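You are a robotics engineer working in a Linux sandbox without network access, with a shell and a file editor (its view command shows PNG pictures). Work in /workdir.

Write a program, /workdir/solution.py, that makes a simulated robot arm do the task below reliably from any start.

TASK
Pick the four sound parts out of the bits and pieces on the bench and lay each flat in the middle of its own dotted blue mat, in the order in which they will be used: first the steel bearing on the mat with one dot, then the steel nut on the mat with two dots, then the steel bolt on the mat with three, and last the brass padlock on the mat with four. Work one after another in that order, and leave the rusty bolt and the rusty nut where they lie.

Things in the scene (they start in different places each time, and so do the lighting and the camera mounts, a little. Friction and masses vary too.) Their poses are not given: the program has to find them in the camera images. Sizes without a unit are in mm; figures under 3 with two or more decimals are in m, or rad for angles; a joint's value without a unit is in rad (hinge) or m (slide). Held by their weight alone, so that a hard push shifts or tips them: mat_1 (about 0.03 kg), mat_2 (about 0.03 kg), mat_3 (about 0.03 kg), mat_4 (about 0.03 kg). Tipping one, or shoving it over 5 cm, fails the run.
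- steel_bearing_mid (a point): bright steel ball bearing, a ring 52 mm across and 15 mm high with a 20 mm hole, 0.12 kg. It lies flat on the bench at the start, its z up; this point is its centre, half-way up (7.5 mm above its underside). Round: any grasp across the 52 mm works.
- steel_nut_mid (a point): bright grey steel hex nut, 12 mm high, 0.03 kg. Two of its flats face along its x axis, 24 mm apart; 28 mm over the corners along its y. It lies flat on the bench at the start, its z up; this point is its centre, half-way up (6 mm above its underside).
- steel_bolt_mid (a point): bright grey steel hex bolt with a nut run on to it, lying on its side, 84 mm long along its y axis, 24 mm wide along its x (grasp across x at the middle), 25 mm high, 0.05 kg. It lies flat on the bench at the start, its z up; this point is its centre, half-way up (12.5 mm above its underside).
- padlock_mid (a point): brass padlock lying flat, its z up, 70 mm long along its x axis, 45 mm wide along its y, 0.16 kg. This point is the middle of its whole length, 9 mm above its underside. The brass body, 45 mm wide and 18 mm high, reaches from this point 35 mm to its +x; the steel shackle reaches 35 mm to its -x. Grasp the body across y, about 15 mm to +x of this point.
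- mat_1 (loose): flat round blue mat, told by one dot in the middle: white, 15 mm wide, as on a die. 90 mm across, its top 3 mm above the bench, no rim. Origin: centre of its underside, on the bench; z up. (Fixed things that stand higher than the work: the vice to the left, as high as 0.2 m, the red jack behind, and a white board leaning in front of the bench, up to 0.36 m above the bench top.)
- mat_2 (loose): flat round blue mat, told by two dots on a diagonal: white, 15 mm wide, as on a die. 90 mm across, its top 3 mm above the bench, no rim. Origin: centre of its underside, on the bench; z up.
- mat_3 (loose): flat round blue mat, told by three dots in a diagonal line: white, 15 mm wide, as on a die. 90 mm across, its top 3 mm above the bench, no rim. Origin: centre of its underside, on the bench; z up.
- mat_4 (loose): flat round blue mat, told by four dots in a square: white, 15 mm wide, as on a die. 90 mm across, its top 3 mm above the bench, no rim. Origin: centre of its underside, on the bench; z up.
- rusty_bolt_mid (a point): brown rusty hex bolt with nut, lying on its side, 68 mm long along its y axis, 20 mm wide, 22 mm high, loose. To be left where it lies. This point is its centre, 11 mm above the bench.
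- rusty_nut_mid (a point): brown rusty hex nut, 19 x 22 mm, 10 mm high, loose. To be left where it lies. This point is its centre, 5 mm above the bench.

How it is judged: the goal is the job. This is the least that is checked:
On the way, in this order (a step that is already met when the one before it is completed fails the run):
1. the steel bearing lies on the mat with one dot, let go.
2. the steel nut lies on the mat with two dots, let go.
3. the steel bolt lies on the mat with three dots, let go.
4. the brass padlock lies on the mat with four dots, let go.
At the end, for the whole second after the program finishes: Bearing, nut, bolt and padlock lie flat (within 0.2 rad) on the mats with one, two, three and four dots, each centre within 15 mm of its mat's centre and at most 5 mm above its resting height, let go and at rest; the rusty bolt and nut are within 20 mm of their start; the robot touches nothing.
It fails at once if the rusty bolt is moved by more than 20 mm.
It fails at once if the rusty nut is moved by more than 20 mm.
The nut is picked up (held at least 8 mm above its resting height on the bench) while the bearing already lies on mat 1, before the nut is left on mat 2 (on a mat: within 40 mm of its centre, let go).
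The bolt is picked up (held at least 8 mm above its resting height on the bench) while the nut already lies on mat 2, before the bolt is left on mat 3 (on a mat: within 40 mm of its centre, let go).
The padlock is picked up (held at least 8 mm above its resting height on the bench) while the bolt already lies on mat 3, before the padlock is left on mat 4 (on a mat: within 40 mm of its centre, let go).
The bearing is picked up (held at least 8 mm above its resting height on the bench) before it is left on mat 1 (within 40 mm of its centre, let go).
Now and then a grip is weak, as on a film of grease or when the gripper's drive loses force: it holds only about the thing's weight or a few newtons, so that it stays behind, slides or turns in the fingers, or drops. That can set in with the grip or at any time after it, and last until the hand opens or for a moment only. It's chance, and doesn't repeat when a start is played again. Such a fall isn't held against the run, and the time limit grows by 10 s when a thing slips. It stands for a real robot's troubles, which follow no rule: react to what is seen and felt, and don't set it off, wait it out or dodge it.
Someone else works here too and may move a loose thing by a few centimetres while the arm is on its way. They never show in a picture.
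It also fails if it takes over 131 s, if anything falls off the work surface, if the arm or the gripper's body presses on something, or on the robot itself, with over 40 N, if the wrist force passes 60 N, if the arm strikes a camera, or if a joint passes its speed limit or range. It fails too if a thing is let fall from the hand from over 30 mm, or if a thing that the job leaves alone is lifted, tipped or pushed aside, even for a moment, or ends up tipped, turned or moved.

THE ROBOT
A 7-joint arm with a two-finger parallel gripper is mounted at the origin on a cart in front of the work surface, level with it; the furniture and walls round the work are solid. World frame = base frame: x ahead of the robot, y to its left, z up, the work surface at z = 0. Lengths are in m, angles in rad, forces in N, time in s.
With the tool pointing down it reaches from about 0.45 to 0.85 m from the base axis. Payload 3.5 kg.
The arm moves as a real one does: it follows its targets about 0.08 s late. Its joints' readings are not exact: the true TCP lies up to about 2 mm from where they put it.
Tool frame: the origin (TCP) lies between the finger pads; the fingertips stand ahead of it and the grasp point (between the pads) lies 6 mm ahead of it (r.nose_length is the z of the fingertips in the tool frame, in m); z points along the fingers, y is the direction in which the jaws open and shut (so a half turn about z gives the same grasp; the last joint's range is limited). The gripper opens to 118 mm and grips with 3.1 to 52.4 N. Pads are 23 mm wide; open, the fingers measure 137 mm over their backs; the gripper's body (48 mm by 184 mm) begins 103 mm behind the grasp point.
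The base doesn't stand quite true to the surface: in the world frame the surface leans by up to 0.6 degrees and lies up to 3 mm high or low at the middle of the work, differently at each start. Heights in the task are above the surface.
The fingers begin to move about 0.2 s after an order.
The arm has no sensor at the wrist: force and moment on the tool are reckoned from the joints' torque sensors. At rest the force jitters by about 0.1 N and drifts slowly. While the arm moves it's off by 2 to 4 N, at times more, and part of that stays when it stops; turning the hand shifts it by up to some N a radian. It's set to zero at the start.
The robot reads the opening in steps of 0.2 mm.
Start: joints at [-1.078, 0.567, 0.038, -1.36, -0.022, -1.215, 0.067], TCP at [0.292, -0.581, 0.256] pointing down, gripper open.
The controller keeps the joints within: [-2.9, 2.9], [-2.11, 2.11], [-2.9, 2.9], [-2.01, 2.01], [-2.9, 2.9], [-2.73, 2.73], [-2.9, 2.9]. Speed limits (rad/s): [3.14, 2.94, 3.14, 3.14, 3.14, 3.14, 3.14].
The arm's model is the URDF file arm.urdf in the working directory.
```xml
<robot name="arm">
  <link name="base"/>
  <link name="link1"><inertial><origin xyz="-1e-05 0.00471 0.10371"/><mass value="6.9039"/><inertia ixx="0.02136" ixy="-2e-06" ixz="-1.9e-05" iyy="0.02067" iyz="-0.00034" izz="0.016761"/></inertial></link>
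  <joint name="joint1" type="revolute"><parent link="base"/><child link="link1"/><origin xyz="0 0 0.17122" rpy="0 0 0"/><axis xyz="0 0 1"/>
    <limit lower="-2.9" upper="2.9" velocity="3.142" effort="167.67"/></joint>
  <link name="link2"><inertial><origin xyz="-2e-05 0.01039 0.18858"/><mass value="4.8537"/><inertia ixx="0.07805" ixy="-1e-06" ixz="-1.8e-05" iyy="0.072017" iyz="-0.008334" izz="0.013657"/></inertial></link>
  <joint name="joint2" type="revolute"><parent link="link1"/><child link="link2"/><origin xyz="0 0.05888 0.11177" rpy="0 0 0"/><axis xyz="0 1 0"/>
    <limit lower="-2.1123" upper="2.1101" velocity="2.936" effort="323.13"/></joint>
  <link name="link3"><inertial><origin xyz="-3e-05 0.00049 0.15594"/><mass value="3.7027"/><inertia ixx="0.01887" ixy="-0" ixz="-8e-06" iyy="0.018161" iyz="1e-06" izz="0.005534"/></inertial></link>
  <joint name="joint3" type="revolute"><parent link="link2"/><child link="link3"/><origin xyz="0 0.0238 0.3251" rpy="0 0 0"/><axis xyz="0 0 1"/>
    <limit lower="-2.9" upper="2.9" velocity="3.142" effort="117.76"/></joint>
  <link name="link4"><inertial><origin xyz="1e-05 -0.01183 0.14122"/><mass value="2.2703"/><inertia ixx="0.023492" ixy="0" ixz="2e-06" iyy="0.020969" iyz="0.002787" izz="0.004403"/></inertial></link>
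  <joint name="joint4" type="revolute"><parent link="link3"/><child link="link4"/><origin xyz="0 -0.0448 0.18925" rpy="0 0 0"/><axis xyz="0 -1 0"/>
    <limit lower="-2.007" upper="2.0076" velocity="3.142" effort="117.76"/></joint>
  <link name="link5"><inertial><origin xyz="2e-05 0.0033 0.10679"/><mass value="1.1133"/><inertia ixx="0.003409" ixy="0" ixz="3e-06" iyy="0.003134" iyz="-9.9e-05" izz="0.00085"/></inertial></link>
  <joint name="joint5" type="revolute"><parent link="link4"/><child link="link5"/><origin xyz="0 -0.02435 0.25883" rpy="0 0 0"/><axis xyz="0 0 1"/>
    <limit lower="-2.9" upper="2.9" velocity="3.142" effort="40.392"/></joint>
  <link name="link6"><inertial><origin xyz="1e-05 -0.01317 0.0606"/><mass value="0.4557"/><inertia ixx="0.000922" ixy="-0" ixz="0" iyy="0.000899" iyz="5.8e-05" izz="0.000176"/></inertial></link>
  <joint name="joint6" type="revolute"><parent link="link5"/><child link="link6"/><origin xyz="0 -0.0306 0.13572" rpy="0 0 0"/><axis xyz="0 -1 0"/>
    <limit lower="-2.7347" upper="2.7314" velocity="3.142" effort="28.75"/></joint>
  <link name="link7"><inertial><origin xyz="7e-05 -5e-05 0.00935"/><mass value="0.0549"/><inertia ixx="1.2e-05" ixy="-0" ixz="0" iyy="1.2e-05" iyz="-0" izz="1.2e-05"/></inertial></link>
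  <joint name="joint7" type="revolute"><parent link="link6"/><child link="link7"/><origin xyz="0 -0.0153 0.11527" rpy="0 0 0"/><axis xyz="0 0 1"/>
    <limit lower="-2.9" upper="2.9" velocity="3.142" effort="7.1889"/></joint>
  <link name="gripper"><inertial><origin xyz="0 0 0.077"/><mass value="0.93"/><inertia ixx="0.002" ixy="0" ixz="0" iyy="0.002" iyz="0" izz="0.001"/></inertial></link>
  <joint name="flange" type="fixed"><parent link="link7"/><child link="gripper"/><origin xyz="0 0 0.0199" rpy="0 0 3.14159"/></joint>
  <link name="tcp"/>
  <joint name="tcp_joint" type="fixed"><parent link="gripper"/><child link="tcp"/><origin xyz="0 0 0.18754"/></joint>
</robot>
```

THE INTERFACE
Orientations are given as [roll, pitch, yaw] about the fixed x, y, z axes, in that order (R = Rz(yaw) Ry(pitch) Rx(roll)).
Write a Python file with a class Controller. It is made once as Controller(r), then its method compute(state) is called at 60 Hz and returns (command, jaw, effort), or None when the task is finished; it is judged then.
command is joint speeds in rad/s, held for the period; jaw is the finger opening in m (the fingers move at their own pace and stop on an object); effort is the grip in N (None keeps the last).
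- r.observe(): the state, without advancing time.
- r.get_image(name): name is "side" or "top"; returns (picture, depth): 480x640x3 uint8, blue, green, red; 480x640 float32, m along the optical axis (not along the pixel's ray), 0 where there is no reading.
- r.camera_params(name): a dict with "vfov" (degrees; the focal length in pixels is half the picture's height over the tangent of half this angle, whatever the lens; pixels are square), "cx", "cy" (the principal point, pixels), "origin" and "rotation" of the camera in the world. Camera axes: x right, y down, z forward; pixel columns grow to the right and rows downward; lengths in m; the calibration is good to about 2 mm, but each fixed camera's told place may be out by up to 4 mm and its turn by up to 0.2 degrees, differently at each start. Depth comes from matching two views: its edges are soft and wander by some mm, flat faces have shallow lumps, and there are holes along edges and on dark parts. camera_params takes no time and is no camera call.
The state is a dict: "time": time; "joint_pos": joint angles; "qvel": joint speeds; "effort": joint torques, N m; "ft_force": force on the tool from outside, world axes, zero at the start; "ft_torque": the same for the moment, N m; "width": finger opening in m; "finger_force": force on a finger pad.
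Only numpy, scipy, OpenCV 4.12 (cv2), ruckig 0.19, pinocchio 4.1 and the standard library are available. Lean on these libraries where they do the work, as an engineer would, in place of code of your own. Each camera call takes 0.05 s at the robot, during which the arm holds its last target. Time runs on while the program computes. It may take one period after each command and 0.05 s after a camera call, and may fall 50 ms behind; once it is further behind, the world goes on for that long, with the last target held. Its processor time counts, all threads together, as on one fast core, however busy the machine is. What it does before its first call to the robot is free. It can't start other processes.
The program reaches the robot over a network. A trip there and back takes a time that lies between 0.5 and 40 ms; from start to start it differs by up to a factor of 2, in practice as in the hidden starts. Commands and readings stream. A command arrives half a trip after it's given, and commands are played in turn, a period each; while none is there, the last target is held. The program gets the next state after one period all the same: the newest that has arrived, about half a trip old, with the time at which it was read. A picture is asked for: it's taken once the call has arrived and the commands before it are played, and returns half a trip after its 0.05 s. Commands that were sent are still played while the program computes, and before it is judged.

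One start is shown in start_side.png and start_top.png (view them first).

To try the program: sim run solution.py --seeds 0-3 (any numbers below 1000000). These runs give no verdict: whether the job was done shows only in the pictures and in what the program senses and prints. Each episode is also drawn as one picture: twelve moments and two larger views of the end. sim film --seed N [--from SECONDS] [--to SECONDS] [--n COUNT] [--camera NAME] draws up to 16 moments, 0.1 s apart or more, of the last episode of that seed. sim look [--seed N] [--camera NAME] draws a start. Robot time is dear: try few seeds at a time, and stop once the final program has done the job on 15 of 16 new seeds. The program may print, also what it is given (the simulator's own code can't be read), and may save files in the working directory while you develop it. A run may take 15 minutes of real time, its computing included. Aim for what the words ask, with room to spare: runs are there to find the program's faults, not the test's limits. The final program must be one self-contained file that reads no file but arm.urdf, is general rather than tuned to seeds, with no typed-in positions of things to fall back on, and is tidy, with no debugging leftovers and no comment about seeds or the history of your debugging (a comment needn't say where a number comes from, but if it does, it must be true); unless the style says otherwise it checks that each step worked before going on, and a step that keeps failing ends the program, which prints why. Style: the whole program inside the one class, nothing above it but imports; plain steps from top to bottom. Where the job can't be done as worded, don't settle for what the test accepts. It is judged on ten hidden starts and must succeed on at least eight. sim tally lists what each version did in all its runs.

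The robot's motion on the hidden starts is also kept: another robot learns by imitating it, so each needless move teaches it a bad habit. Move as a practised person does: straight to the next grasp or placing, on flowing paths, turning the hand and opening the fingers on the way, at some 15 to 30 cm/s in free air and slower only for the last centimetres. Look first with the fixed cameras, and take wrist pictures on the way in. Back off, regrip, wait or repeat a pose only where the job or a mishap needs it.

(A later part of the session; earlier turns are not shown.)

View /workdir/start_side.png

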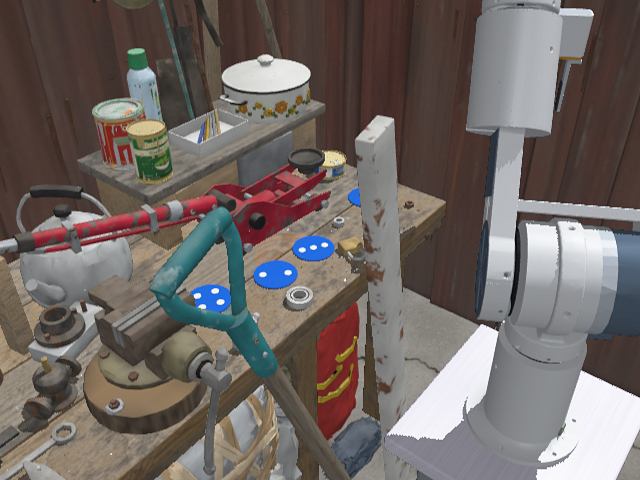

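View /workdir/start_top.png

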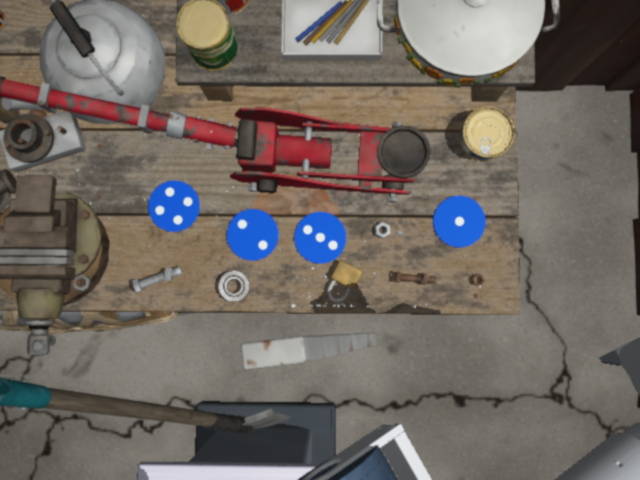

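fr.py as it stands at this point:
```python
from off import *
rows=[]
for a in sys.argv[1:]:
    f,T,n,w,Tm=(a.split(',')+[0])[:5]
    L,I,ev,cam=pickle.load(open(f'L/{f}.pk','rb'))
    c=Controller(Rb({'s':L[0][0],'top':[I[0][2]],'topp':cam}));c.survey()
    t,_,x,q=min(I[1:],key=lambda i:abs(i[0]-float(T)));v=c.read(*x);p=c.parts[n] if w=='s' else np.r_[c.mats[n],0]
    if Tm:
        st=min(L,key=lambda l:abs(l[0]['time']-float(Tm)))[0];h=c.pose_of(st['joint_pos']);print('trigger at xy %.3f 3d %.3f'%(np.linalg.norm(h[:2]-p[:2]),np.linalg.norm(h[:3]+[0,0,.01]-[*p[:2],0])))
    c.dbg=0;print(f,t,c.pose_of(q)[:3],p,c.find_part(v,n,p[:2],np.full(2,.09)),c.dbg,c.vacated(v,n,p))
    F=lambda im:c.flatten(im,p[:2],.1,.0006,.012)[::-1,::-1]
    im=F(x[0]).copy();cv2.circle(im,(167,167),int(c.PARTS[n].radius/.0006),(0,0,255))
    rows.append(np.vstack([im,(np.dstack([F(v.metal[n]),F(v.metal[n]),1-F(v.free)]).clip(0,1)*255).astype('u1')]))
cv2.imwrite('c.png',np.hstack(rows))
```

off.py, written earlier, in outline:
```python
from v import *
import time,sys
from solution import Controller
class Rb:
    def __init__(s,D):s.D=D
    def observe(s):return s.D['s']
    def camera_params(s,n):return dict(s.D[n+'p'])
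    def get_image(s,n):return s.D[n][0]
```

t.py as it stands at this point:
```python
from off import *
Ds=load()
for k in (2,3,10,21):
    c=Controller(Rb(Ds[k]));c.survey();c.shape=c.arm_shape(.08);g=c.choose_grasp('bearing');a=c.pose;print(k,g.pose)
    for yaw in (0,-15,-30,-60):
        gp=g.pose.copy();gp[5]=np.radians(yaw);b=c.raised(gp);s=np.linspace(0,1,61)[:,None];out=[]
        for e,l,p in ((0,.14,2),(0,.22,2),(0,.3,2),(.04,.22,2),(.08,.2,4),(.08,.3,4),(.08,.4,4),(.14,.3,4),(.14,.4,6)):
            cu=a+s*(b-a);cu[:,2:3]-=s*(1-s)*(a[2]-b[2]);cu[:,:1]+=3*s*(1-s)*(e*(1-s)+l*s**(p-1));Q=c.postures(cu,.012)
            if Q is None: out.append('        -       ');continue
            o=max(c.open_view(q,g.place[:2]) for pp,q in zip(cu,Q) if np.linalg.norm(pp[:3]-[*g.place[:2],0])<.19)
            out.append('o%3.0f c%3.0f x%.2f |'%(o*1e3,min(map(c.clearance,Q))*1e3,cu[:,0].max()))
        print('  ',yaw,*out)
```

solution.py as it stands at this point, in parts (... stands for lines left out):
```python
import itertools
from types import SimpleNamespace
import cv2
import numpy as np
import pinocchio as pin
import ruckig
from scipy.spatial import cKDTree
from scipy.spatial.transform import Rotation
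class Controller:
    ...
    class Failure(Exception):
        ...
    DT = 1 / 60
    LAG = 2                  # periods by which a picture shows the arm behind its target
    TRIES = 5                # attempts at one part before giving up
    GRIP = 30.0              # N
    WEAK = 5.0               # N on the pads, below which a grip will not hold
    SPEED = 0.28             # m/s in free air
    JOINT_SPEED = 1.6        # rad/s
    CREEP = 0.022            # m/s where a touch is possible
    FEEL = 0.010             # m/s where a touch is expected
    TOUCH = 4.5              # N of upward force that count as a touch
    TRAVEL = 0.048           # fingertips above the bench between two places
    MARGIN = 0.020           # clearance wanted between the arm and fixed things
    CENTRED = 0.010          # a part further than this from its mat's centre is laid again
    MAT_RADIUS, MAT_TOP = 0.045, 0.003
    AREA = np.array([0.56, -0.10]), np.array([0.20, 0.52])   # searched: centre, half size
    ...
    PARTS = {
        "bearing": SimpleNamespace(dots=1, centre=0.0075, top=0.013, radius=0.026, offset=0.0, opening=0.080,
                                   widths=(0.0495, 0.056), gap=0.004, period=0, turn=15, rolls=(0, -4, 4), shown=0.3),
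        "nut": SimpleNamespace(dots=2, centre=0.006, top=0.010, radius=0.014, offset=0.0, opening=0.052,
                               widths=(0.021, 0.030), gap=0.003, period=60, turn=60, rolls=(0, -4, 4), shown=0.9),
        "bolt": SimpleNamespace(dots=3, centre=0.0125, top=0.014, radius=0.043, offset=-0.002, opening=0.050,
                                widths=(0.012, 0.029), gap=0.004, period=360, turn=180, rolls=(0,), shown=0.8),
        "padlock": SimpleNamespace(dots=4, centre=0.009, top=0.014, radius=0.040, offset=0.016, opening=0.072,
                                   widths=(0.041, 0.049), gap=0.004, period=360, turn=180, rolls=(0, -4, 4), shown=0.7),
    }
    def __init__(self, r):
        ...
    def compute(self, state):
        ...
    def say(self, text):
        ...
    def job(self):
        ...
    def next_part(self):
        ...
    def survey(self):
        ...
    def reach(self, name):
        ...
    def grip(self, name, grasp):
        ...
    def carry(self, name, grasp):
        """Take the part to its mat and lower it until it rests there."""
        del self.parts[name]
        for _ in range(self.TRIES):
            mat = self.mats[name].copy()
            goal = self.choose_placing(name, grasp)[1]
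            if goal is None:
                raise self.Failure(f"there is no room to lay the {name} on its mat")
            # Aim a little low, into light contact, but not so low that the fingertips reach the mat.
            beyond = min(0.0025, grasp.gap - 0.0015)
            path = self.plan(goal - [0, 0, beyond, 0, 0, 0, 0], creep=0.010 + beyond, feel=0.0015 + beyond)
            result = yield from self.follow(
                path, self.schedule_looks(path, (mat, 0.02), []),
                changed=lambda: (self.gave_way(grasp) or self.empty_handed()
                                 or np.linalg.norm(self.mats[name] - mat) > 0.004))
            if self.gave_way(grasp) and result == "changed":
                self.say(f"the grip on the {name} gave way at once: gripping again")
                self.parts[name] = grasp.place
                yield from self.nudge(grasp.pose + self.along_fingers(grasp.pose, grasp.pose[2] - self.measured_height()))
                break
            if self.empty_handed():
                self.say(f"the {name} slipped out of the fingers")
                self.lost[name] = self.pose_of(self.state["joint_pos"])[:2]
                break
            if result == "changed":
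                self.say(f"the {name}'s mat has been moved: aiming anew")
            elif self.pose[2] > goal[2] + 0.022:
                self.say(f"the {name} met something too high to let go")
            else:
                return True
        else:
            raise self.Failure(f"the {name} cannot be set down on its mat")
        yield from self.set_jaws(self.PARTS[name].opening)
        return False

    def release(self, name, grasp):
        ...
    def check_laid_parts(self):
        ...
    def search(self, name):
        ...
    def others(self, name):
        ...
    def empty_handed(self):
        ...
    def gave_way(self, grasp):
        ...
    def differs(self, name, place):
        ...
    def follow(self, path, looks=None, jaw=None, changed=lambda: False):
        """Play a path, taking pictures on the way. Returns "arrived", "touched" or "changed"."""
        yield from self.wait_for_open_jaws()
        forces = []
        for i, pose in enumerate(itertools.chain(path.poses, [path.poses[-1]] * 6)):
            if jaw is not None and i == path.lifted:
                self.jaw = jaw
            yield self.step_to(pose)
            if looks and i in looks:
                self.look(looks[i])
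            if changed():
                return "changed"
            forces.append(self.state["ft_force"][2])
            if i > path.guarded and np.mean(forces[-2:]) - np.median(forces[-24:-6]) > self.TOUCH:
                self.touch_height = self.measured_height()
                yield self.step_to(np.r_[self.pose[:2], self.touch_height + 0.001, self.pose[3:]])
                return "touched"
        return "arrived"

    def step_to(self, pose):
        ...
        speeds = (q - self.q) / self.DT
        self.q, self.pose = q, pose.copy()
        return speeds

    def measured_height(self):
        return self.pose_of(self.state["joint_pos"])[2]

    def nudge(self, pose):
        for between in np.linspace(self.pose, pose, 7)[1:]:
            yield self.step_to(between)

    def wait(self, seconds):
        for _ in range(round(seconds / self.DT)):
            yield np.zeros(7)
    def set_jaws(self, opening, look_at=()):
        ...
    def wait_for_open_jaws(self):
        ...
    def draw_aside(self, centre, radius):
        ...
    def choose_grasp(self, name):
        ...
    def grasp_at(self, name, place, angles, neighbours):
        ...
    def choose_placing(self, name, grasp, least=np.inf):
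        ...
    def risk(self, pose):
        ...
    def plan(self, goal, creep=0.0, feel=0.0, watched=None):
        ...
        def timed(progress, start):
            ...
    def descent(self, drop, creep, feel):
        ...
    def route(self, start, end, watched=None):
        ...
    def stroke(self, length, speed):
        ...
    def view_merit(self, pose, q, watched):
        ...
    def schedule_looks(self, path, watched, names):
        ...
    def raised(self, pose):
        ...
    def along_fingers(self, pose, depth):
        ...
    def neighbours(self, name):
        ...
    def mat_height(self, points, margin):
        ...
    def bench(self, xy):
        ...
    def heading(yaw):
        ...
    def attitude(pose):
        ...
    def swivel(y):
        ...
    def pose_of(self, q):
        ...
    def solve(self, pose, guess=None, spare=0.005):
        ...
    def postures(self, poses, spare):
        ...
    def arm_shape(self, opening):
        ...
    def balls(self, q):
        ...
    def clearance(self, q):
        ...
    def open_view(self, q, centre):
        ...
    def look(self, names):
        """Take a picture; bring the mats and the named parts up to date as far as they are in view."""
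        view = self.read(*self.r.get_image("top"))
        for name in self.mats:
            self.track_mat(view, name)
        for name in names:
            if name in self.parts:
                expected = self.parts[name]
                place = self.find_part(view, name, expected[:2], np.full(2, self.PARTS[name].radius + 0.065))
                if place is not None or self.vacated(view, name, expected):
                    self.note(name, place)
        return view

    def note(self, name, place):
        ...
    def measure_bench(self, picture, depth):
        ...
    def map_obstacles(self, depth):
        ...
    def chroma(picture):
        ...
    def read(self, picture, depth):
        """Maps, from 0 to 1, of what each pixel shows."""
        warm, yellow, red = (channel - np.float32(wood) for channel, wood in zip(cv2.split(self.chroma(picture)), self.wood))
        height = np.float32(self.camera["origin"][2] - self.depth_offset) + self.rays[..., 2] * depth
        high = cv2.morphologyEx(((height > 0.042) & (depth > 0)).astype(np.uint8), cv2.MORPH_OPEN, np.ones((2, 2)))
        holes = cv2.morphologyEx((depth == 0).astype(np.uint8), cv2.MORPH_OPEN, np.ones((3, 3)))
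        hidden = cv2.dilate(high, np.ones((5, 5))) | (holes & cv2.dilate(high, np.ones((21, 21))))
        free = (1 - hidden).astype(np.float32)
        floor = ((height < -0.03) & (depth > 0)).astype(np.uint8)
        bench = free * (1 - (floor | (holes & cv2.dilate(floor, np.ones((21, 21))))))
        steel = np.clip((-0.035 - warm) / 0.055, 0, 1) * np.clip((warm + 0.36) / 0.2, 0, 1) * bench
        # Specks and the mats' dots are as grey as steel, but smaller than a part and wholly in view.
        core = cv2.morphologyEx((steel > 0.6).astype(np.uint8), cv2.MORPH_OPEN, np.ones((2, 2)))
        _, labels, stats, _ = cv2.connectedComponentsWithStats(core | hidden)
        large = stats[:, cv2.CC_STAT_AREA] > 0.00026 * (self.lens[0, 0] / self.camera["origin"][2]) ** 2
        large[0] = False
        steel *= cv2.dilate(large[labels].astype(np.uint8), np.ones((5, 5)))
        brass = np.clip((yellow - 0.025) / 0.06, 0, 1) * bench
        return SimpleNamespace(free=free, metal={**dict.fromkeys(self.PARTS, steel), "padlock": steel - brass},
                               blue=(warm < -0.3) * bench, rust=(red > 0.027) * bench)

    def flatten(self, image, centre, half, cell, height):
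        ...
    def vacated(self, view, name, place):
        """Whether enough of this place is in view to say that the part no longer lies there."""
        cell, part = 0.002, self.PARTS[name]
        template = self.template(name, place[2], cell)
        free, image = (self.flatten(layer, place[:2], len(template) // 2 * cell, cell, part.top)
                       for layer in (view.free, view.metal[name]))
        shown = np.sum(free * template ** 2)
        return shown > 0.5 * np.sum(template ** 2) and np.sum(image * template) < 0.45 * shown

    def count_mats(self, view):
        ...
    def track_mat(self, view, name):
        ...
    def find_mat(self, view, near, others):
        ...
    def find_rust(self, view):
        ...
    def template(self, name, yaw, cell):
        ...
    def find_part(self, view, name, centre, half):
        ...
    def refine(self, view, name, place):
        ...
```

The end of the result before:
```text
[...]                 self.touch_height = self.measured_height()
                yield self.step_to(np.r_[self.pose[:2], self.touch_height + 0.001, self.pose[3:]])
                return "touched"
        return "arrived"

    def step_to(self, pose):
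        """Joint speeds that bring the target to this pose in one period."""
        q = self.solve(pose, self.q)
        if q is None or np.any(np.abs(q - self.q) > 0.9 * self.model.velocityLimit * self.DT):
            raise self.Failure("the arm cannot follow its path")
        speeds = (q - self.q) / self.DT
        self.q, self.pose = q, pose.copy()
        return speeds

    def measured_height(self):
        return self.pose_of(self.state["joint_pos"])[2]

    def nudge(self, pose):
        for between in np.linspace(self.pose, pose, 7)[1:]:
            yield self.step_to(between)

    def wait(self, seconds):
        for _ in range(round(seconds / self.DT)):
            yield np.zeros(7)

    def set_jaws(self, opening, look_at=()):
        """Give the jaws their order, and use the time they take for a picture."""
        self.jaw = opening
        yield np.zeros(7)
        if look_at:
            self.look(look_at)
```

```bash
cd /workdir; python3 - <<'E'
s=open('solution.py').read()
def rep(a,b,n=1):
    global s
    assert s.count(a)==n,(a,s.count(a))
    s=s.replace(a,b)
rep('''                yield self.step_to(np.r_[self.pose[:2], self.touch_height + 0.001, self.pose[3:]])
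''','''                back = self.touch_height + 0.001 - self.pose[2]
                yield from self.nudge(self.pose + [0, 0, back, 0, 0, 0, 0], periods=1 + int(abs(back) / 0.005))
''')
rep('''    def nudge(self, pose):
        for between in np.linspace(self.pose, pose, 7)[1:]:''','''    def nudge(self, pose, periods=6):
        for between in np.linspace(self.pose, pose, periods + 1)[1:]:''')
rep('''                yield from self.nudge(grasp.pose + self.along_fingers(grasp.pose, grasp.pose[2] - self.measured_height()))
''','''                risen = self.measured_height() - grasp.pose[2]
                yield from self.nudge(grasp.pose - self.along_fingers(grasp.pose, risen))
''')
open('solution.py','w').write(s)
E
cat solution.py wrap.txt > inj.py; cat >> inj.py <<'E'
_B2=Controller
class Controller(_B2):
    done=None;until=-1;cur=None
    def carry(s,name,grasp):
        s.done=s.done or set();s.cur=(name,s.state['time'])
        r=yield from super().carry(name,grasp);s.cur=None;return r
    def compute(s,st):
        o=super().compute(st)
        if o and s.cur and s.cur[0] not in s.done and st['time']>s.cur[1]+.12 and s.cur[0]!='bolt':
            s.done.add(s.cur[0]);s.until=st['time']+.3;print('   inject',s.cur[0],round(st['time'],1))
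        if o and st['time']<s.until: o=(o[0],s.PARTS[s.cur[0]].opening if s.cur else o[1],o[2])
        return o
E
sim run inj.py --seeds 18-19 | grep -v drawn
```

```text
seed 18: ran (47.59 s, 1.25 s of it while the program computed)
  peaks (forces smoothed over 0.04 s; joint_speed as a share of its limit): {'wrist_N': 14.62, 'joint_speed': 0.39}; upsets: ['steel_bearing was moved 35 mm at 1.1 s']
  printed:
      1.3 s     [dbg] bearing [ 0.451 -0.413  0.   ] -> [ 0.482 -0.396  0.   ] hand [ 0.371 -0.497  0.095]
      1.3 s  the bearing has been moved: aiming anew
       inject bearing 4.5
      5.4 s  the bearing slipped out of the fingers
     13.4 s  the bearing is laid on mat 1
     14.9 s  the bearing is seen 5.6 mm from its mat's centre
     14.9 s     [dbg] bearing [ 0.548 -0.13   0.262] -> [ 0.551 -0.126  0.   ] hand [0.507 0.059 0.05 ]
       inject nut 17.1
     17.9 s  the nut slipped out of the fingers
     25.8 s  the nut is laid on mat 2
     29.5 s  the nut is seen 0.2 mm from its mat's centre
     32.4 s  the bolt is laid on mat 3
     35.6 s  the bolt is seen 0.9 mm from its mat's centre
       inject padlock 36.2
     37.1 s  the padlock slipped out of the fingers
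     44.4 s  the padlock is laid on mat 4
     46.1 s  the padlock is seen 1.0 mm from its mat's centre
     46.1 s  all four parts are seen in the middle of their mats
    L/301736879.pk bias [2.3 6.3] plane [0.0096 0.0017 0.0026] 1.3 c 105.4 w80 | 3.7 t 12.6 w80 | 5.4 c 42.9 w3 | 7.2 a 0.0 w80 | 10.1 a 0.0 w80 | 13.3 t 3.3 w51 | 16.5 a 0.0 w52 | 17.9 c 43.0 w3 | 20.1 a 0.0 w52 | 23.1 a 0.0 w52 | 25.8 t 2.6 w23 | 29.5 a 0.0 w50 | 32.4 t 3.2 w23 | 35.6 a 0.0 w72 | 37.1 c 43.1 w4 | 38.8 a 0.0 w72 | 41.6 a 0.0 w72 | 44.4 t 3.6 w45 | 46.1 a 0.0 w65
seed 19: ran (50.97 s, 0.88 s of it while the program computed)
  peaks (forces smoothed over 0.04 s; joint_speed as a share of its limit): {'wrist_N': 20.16, 'joint_speed': 0.5}
  printed:
       inject bearing 4.2
      5.2 s  the bearing slipped out of the fingers
      7.0 s  the nut is not where it was
     14.1 s  the bearing is laid on mat 1
     15.6 s  the bearing is seen 6.4 mm from its mat's centre
     15.6 s     [dbg] bearing [0.59  0.108 0.   ] -> [0.59  0.114 0.   ] hand [0.517 0.108 0.078]
     18.6 s  the padlock is not where it was
       inject nut 19.2
     20.0 s  the nut slipped out of the fingers
     26.9 s  the nut is laid on mat 2
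     28.7 s  the nut is seen 0.9 mm from its mat's centre
     34.7 s  the bolt is laid on mat 3
     36.7 s  the bolt is seen 3.0 mm from its mat's centre
       inject padlock 39.9
     40.9 s  the padlock slipped out of the fingers
     47.8 s  the padlock is laid on mat 4
     49.5 s  the padlock is seen 0.6 mm from its mat's centre
     49.5 s  all four parts are seen in the middle of their mats
    L/826255488.pk bias [3.1 4.8] plane [0.007  0.0044 0.0007] 3.4 t 10.7 w80 | 5.2 c 41.0 w4 | 7.0 a 0.0 w80 | 9.9 a 0.0 w80 | 14.0 t 3.5 w51 | 15.6 a 0.0 w71 | 18.5 a 0.0 w52 | 20.0 c 43.5 w3 | 21.6 a 0.0 w52 | 24.1 a 0.0 w52 | 26.9 t 2.8 w24 | 31.4 a 0.0 w50 | 34.7 t 3.0 w23 | 36.7 a 0.0 w43 | 39.3 a 0.0 w72 | 40.9 c 37.3 w4 | 42.7 a 0.0 w72 | 45.2 a 0.0 w72 | 47.8 t 3.4 w45 | 49.5 a 0.0 w65
2 run
```

```bash
cd /workdir; python3 fr.py 826255488,6.95,nut,s 826255488,18.5,padlock,s; python3 - <<'E'
from off import *
L,I,ev,cam=pickle.load(open('L/826255488.pk','rb'))
c=Controller(Rb({'s':L[0][0],'top':[I[0][2]],'topp':cam}));c.survey();R_=[]
for T,n in((6.95,'nut'),(18.5,'padlock')):
    t,_,x,q=min(I[1:],key=lambda i:abs(i[0]-T))
    h=cam['origin'][2]-c.depth_offset+c.rays[...,2]*x[1];z=cv2.applyColorMap(np.clip((h+.05)/.3*255,0,255).astype('u1'),cv2.COLORMAP_JET);z[x[1]==0]=0
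    R_.append(c.flatten(z,c.parts[n][:2],.1,.0006,.012)[::-1,::-1])
cv2.imwrite('c.png',np.vstack([cv2.imread('c.png'),np.hstack(R_)]))
E
```

View /workdir/c.png

```text
826255488 6.95 [ 0.517 -0.13   0.078] [ 0.543 -0.237  0.763] None 0 True
826255488 18.5583 [ 0.543 -0.244  0.003] [0.458 0.007 0.154] None 0 True
```

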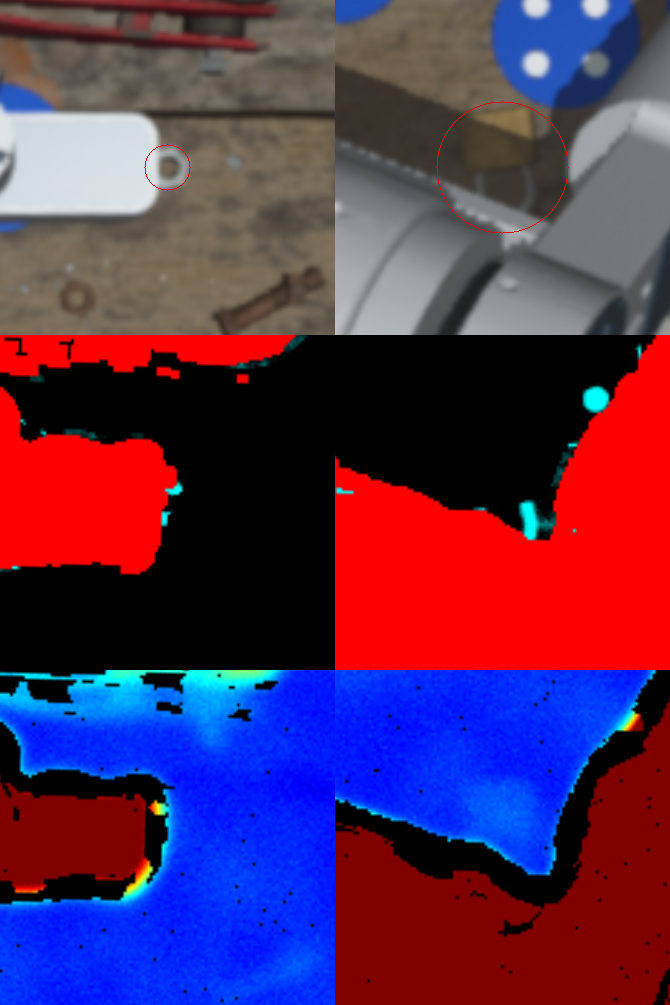

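```bash
cd /workdir; python3 - <<'E'
from off import *
import glob,collections
L,I,ev,cam=pickle.load(open('L/826255488.pk','rb'))
c=Controller(Rb({'s':L[0][0],'top':[I[0][2]],'topp':cam}));c.survey();print(c.wood)
for T,n,ch in((0,'nut',0),(6.95,'nut',0),(18.5,'padlock',1)):
    t,_,x,q=min(I,key=lambda i:abs(i[0]-T));v=c.read(*x);p=c.parts[n];r=c.PARTS[n].radius
    print((c.flatten(np.ascontiguousarray(c.chroma(x[0])[...,ch]-c.wood[ch]),p[:2],r,r/6,.012)*100).round().astype(int)[::-1,::-1])
# strength of every confirmed match
S=collections.defaultdict(list)
for f in glob.glob('L/*.pk')+glob.glob('L0/*.pk')[:25]:
    L,I,ev,cam=pickle.load(open(f,'rb'))
    c=Controller(Rb({'s':L[0][0],'top':[I[0][2]],'topp':cam}));c.survey()
    for t,_,x,q in I:
        v=c.read(*x)
        for n,pt in c.PARTS.items():
            for p0 in(c.parts[n][:2],c.mats[n]):
                p=c.find_part(v,n,p0,np.full(2,pt.radius+.03))
                if p is not None:
                    T=c.template(n,p[2],.002);fr,im=(c.flatten(l,p[:2],len(T)//2*.002,.002,pt.top) for l in(v.free,v.metal[n]))
                    S[n].append((im*T).sum()/(fr*T*T).sum())
for n in S: print(n,len(S[n]),np.percentile(S[n],[0,1,5,50]))
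E
```

```text
[0.098 0.055 0.042]
[[ -2  -2  -1  -1  -1  -2  -3  -5  -4  -2  -2  -2  -2]
 [ -2  -2  -3  -5  -6  -7  -9  -9  -9  -6  -3  -2  -2]
 [ -2  -4  -8 -10 -10 -10 -10 -11 -10  -9  -5  -2  -2]
 [ -3  -6 -10 -10 -10 -10 -10 -10 -11 -10  -8  -4  -2]
 [ -3  -8 -10 -10  -9  -6  -5  -6  -9 -10 -10  -8  -3]
 [ -3  -9 -10  -9  -5  -1  -2  -2  -5 -10 -10  -9  -4]
 [ -5 -10 -10  -9  -3  -1  -1  -2  -3  -8 -10  -9  -4]
 [ -6 -10 -11  -9  -4   0   0  -1  -4  -9 -10  -8  -2]
 [ -4  -9 -11 -10  -8  -4  -2  -4  -8 -10 -10  -6  -1]
 [ -1  -5  -9 -11 -10  -9  -9 -10 -10 -10  -9  -4   0]
 [  1  -1  -4  -9 -11 -11 -11 -11 -10 -10  -8  -2   0]
 [  0   0  -1  -5 -10 -10 -10 -10  -8  -6  -3   0   1]
 [  0  -1  -1  -2  -4  -5  -5  -4  -2  -1   0   0   1]]
[[-12 -12 -11 -10  -6  -2  -3  -4  -4  -2  -2  -2  -2]
 [-12 -12 -11 -10  -8  -7  -8  -9  -9  -6  -3  -2  -2]
 [-12 -12 -11 -11 -11 -10 -10 -11 -10  -9  -6  -3  -2]
 [-12 -12 -11 -11 -11 -10 -10 -10 -10 -10  -8  -4  -2]
 [-12 -12 -11 -11  -9  -6  -5  -6  -9 -10 -10  -8  -3]
 [-12 -11 -11 -10  -7  -2  -2  -2  -5  -9 -10  -9  -4]
 [-12 -11 -11 -10  -6  -1  -1  -2  -3  -8 -10  -9  -3]
 [-12 -12 -11 -10  -7  -1   0  -1  -4  -9 -10  -8  -3]
 [-12 -12 -11 -11  -9  -4  -2  -4  -8 -10 -10  -6  -1]
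 [-12 -12 -11 -11 -10  -9  -9 -10 -10 -11  -9  -4   0]
 [-12 -11 -11 -11 -11 -11 -11 -11 -11 -10  -8  -2   0]
 [-12 -11 -11 -11 -10 -10 -10 -10  -8  -6  -3   0   1]
 [-12 -11 -11 -10  -7  -5  -5  -4  -2  -1  -1   0   1]]
[[  0   0   0   0   0   0   0   0  -3 -30 -37 -36 -35]
 [ -2  -2  -1   1   3   4   6   7   7  -1  -2  -5  -6]
 [ -2  -2   0   2   4   6   6   7   7  -1  -1  -4  -3]
 [ -1  -2  -1   3   4   5   4   4   6   1  -2  -3  -3]
 [ -1  -2  -1   4   4   5   5   4   3   0  -4  -3  -4]
 [ -2  -2  -3   3   5   5   5   4   3   1  -3  -2  -6]
 [ -2  -1  -2   3   4   3   2   0  -4  -2  -2  -2  -6]
 [ -5  -3  -1  -1  -5  -2  -2  -2  -5  -4  -2  -3  -6]
 [ -6  -6  -6  -4  -6  -2  -2  -1  -4  -5  -4  -4  -4]
 [ -6  -6  -6  -6  -6  -5  -3  -2  -5  -4  -3  -3  -5]
 [ -6  -6  -6  -6  -6  -6  -6  -6  -6  -3  -2  -3  -6]
 [ -6  -6  -6  -6  -6  -6  -6  -6  -6  -6  -6  -6  -6]
 [ -6  -6  -6  -6  -6  -6  -6  -6  -6  -6  -6  -6  -6]]
bearing 471 [0.758 0.831 0.928 0.972]
nut 401 [0.882 0.894 0.922 1.004]
bolt 412 [0.865 0.889 0.922 0.969]
padlock 430 [0.46  0.717 0.745 0.884]
```

```bash
cd /workdir; python3 - <<'E'
s=open('solution.py').read()
def rep(a,b,n=1):
    global s
    assert s.count(a)==n,(a,s.count(a))
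    s=s.replace(a,b)
rep("connectedComponentsWithStats(core | hidden)","connectedComponentsWithStats(core | cv2.dilate(hidden, np.ones((5, 5))))")
rep("np.clip((yellow - 0.025) / 0.06, 0, 1)","np.clip((yellow - 0.02) / 0.04, 0, 1)")
rep("return shown > 0.5 * np.sum(template ** 2) and np.sum(image * template) < 0.45 * shown","return shown > 0.6 * np.sum(template ** 2) and np.sum(image * template) < 0.3 * shown")
rep('''            if name in self.parts:
                expected = self.parts[name]
                place = self.find_part(view, name, expected[:2], np.full(2, self.PARTS[name].radius + 0.065))
                if place is not None or self.vacated(view, name, expected):
                    self.note(name, place)
''','''            expected = self.parts.get(name, self.lost.get(name, self.mats[name]))
            place = self.find_part(view, name, expected[:2], np.full(2, self.PARTS[name].radius + 0.065))
            if place is not None or name in self.parts and self.vacated(view, name, expected):
                self.note(name, place)
''')
open('solution.py','w').write(s)
E
cat > t.py <<'E'
from off import *
import glob,collections
S=collections.defaultdict(list);bad=0;N=0
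for f in glob.glob('L/*.pk')+glob.glob('L0/*.pk'):
    L,I,ev,cam=pickle.load(open(f,'rb'))
    c=Controller(Rb({'s':L[0][0],'top':[I[0][2]],'topp':cam}));c.survey();P=dict(c.parts);assert len(P)==4
    V=[(t,c.read(*x)) for t,_,x,q in I]
    for n,pt in c.PARTS.items():
        tg=[l[0]['time'] for l in L if l[0]['finger_force']>10 and l[2]==0 and np.linalg.norm(l[1][:2]-P[n][:2])<.05]
        if n=='bearing' or not tg: continue
        for t,v in V:
            if t<tg[0]-.6:
                N+=1;p=c.find_part(v,n,P[n][:2],np.full(2,pt.radius+.065))
                if p is None:
                    if c.vacated(v,n,P[n]): print('false gone',f,t,n)
                else:
                    c.parts[n]=p;S[n].append([np.linalg.norm(p[:2]-P[n][:2])*1e3,abs((p[2]-P[n][2]+np.radians(pt.turn)/2)%np.radians(pt.turn)-np.radians(pt.turn)/2)])
                    if c.differs(n,P[n]): print('false move',f,t,n,p-P[n])
print(N)
for n in S: print(n,len(S[n]),np.percentile(S[n],[50,99,100],axis=0).T)
for D in load():
    c=Controller(Rb(D));c.survey();assert len(c.parts)==4
E
python3 t.py
```

```text
1059
nut 179 [[0.018 0.209 0.217]
 [0.003 0.025 0.036]]
bolt 269 [[0.019 0.516 0.898]
 [0.    0.009 0.015]]
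padlock 366 [[0.018 0.711 0.916]
 [0.001 0.015 0.039]]
```

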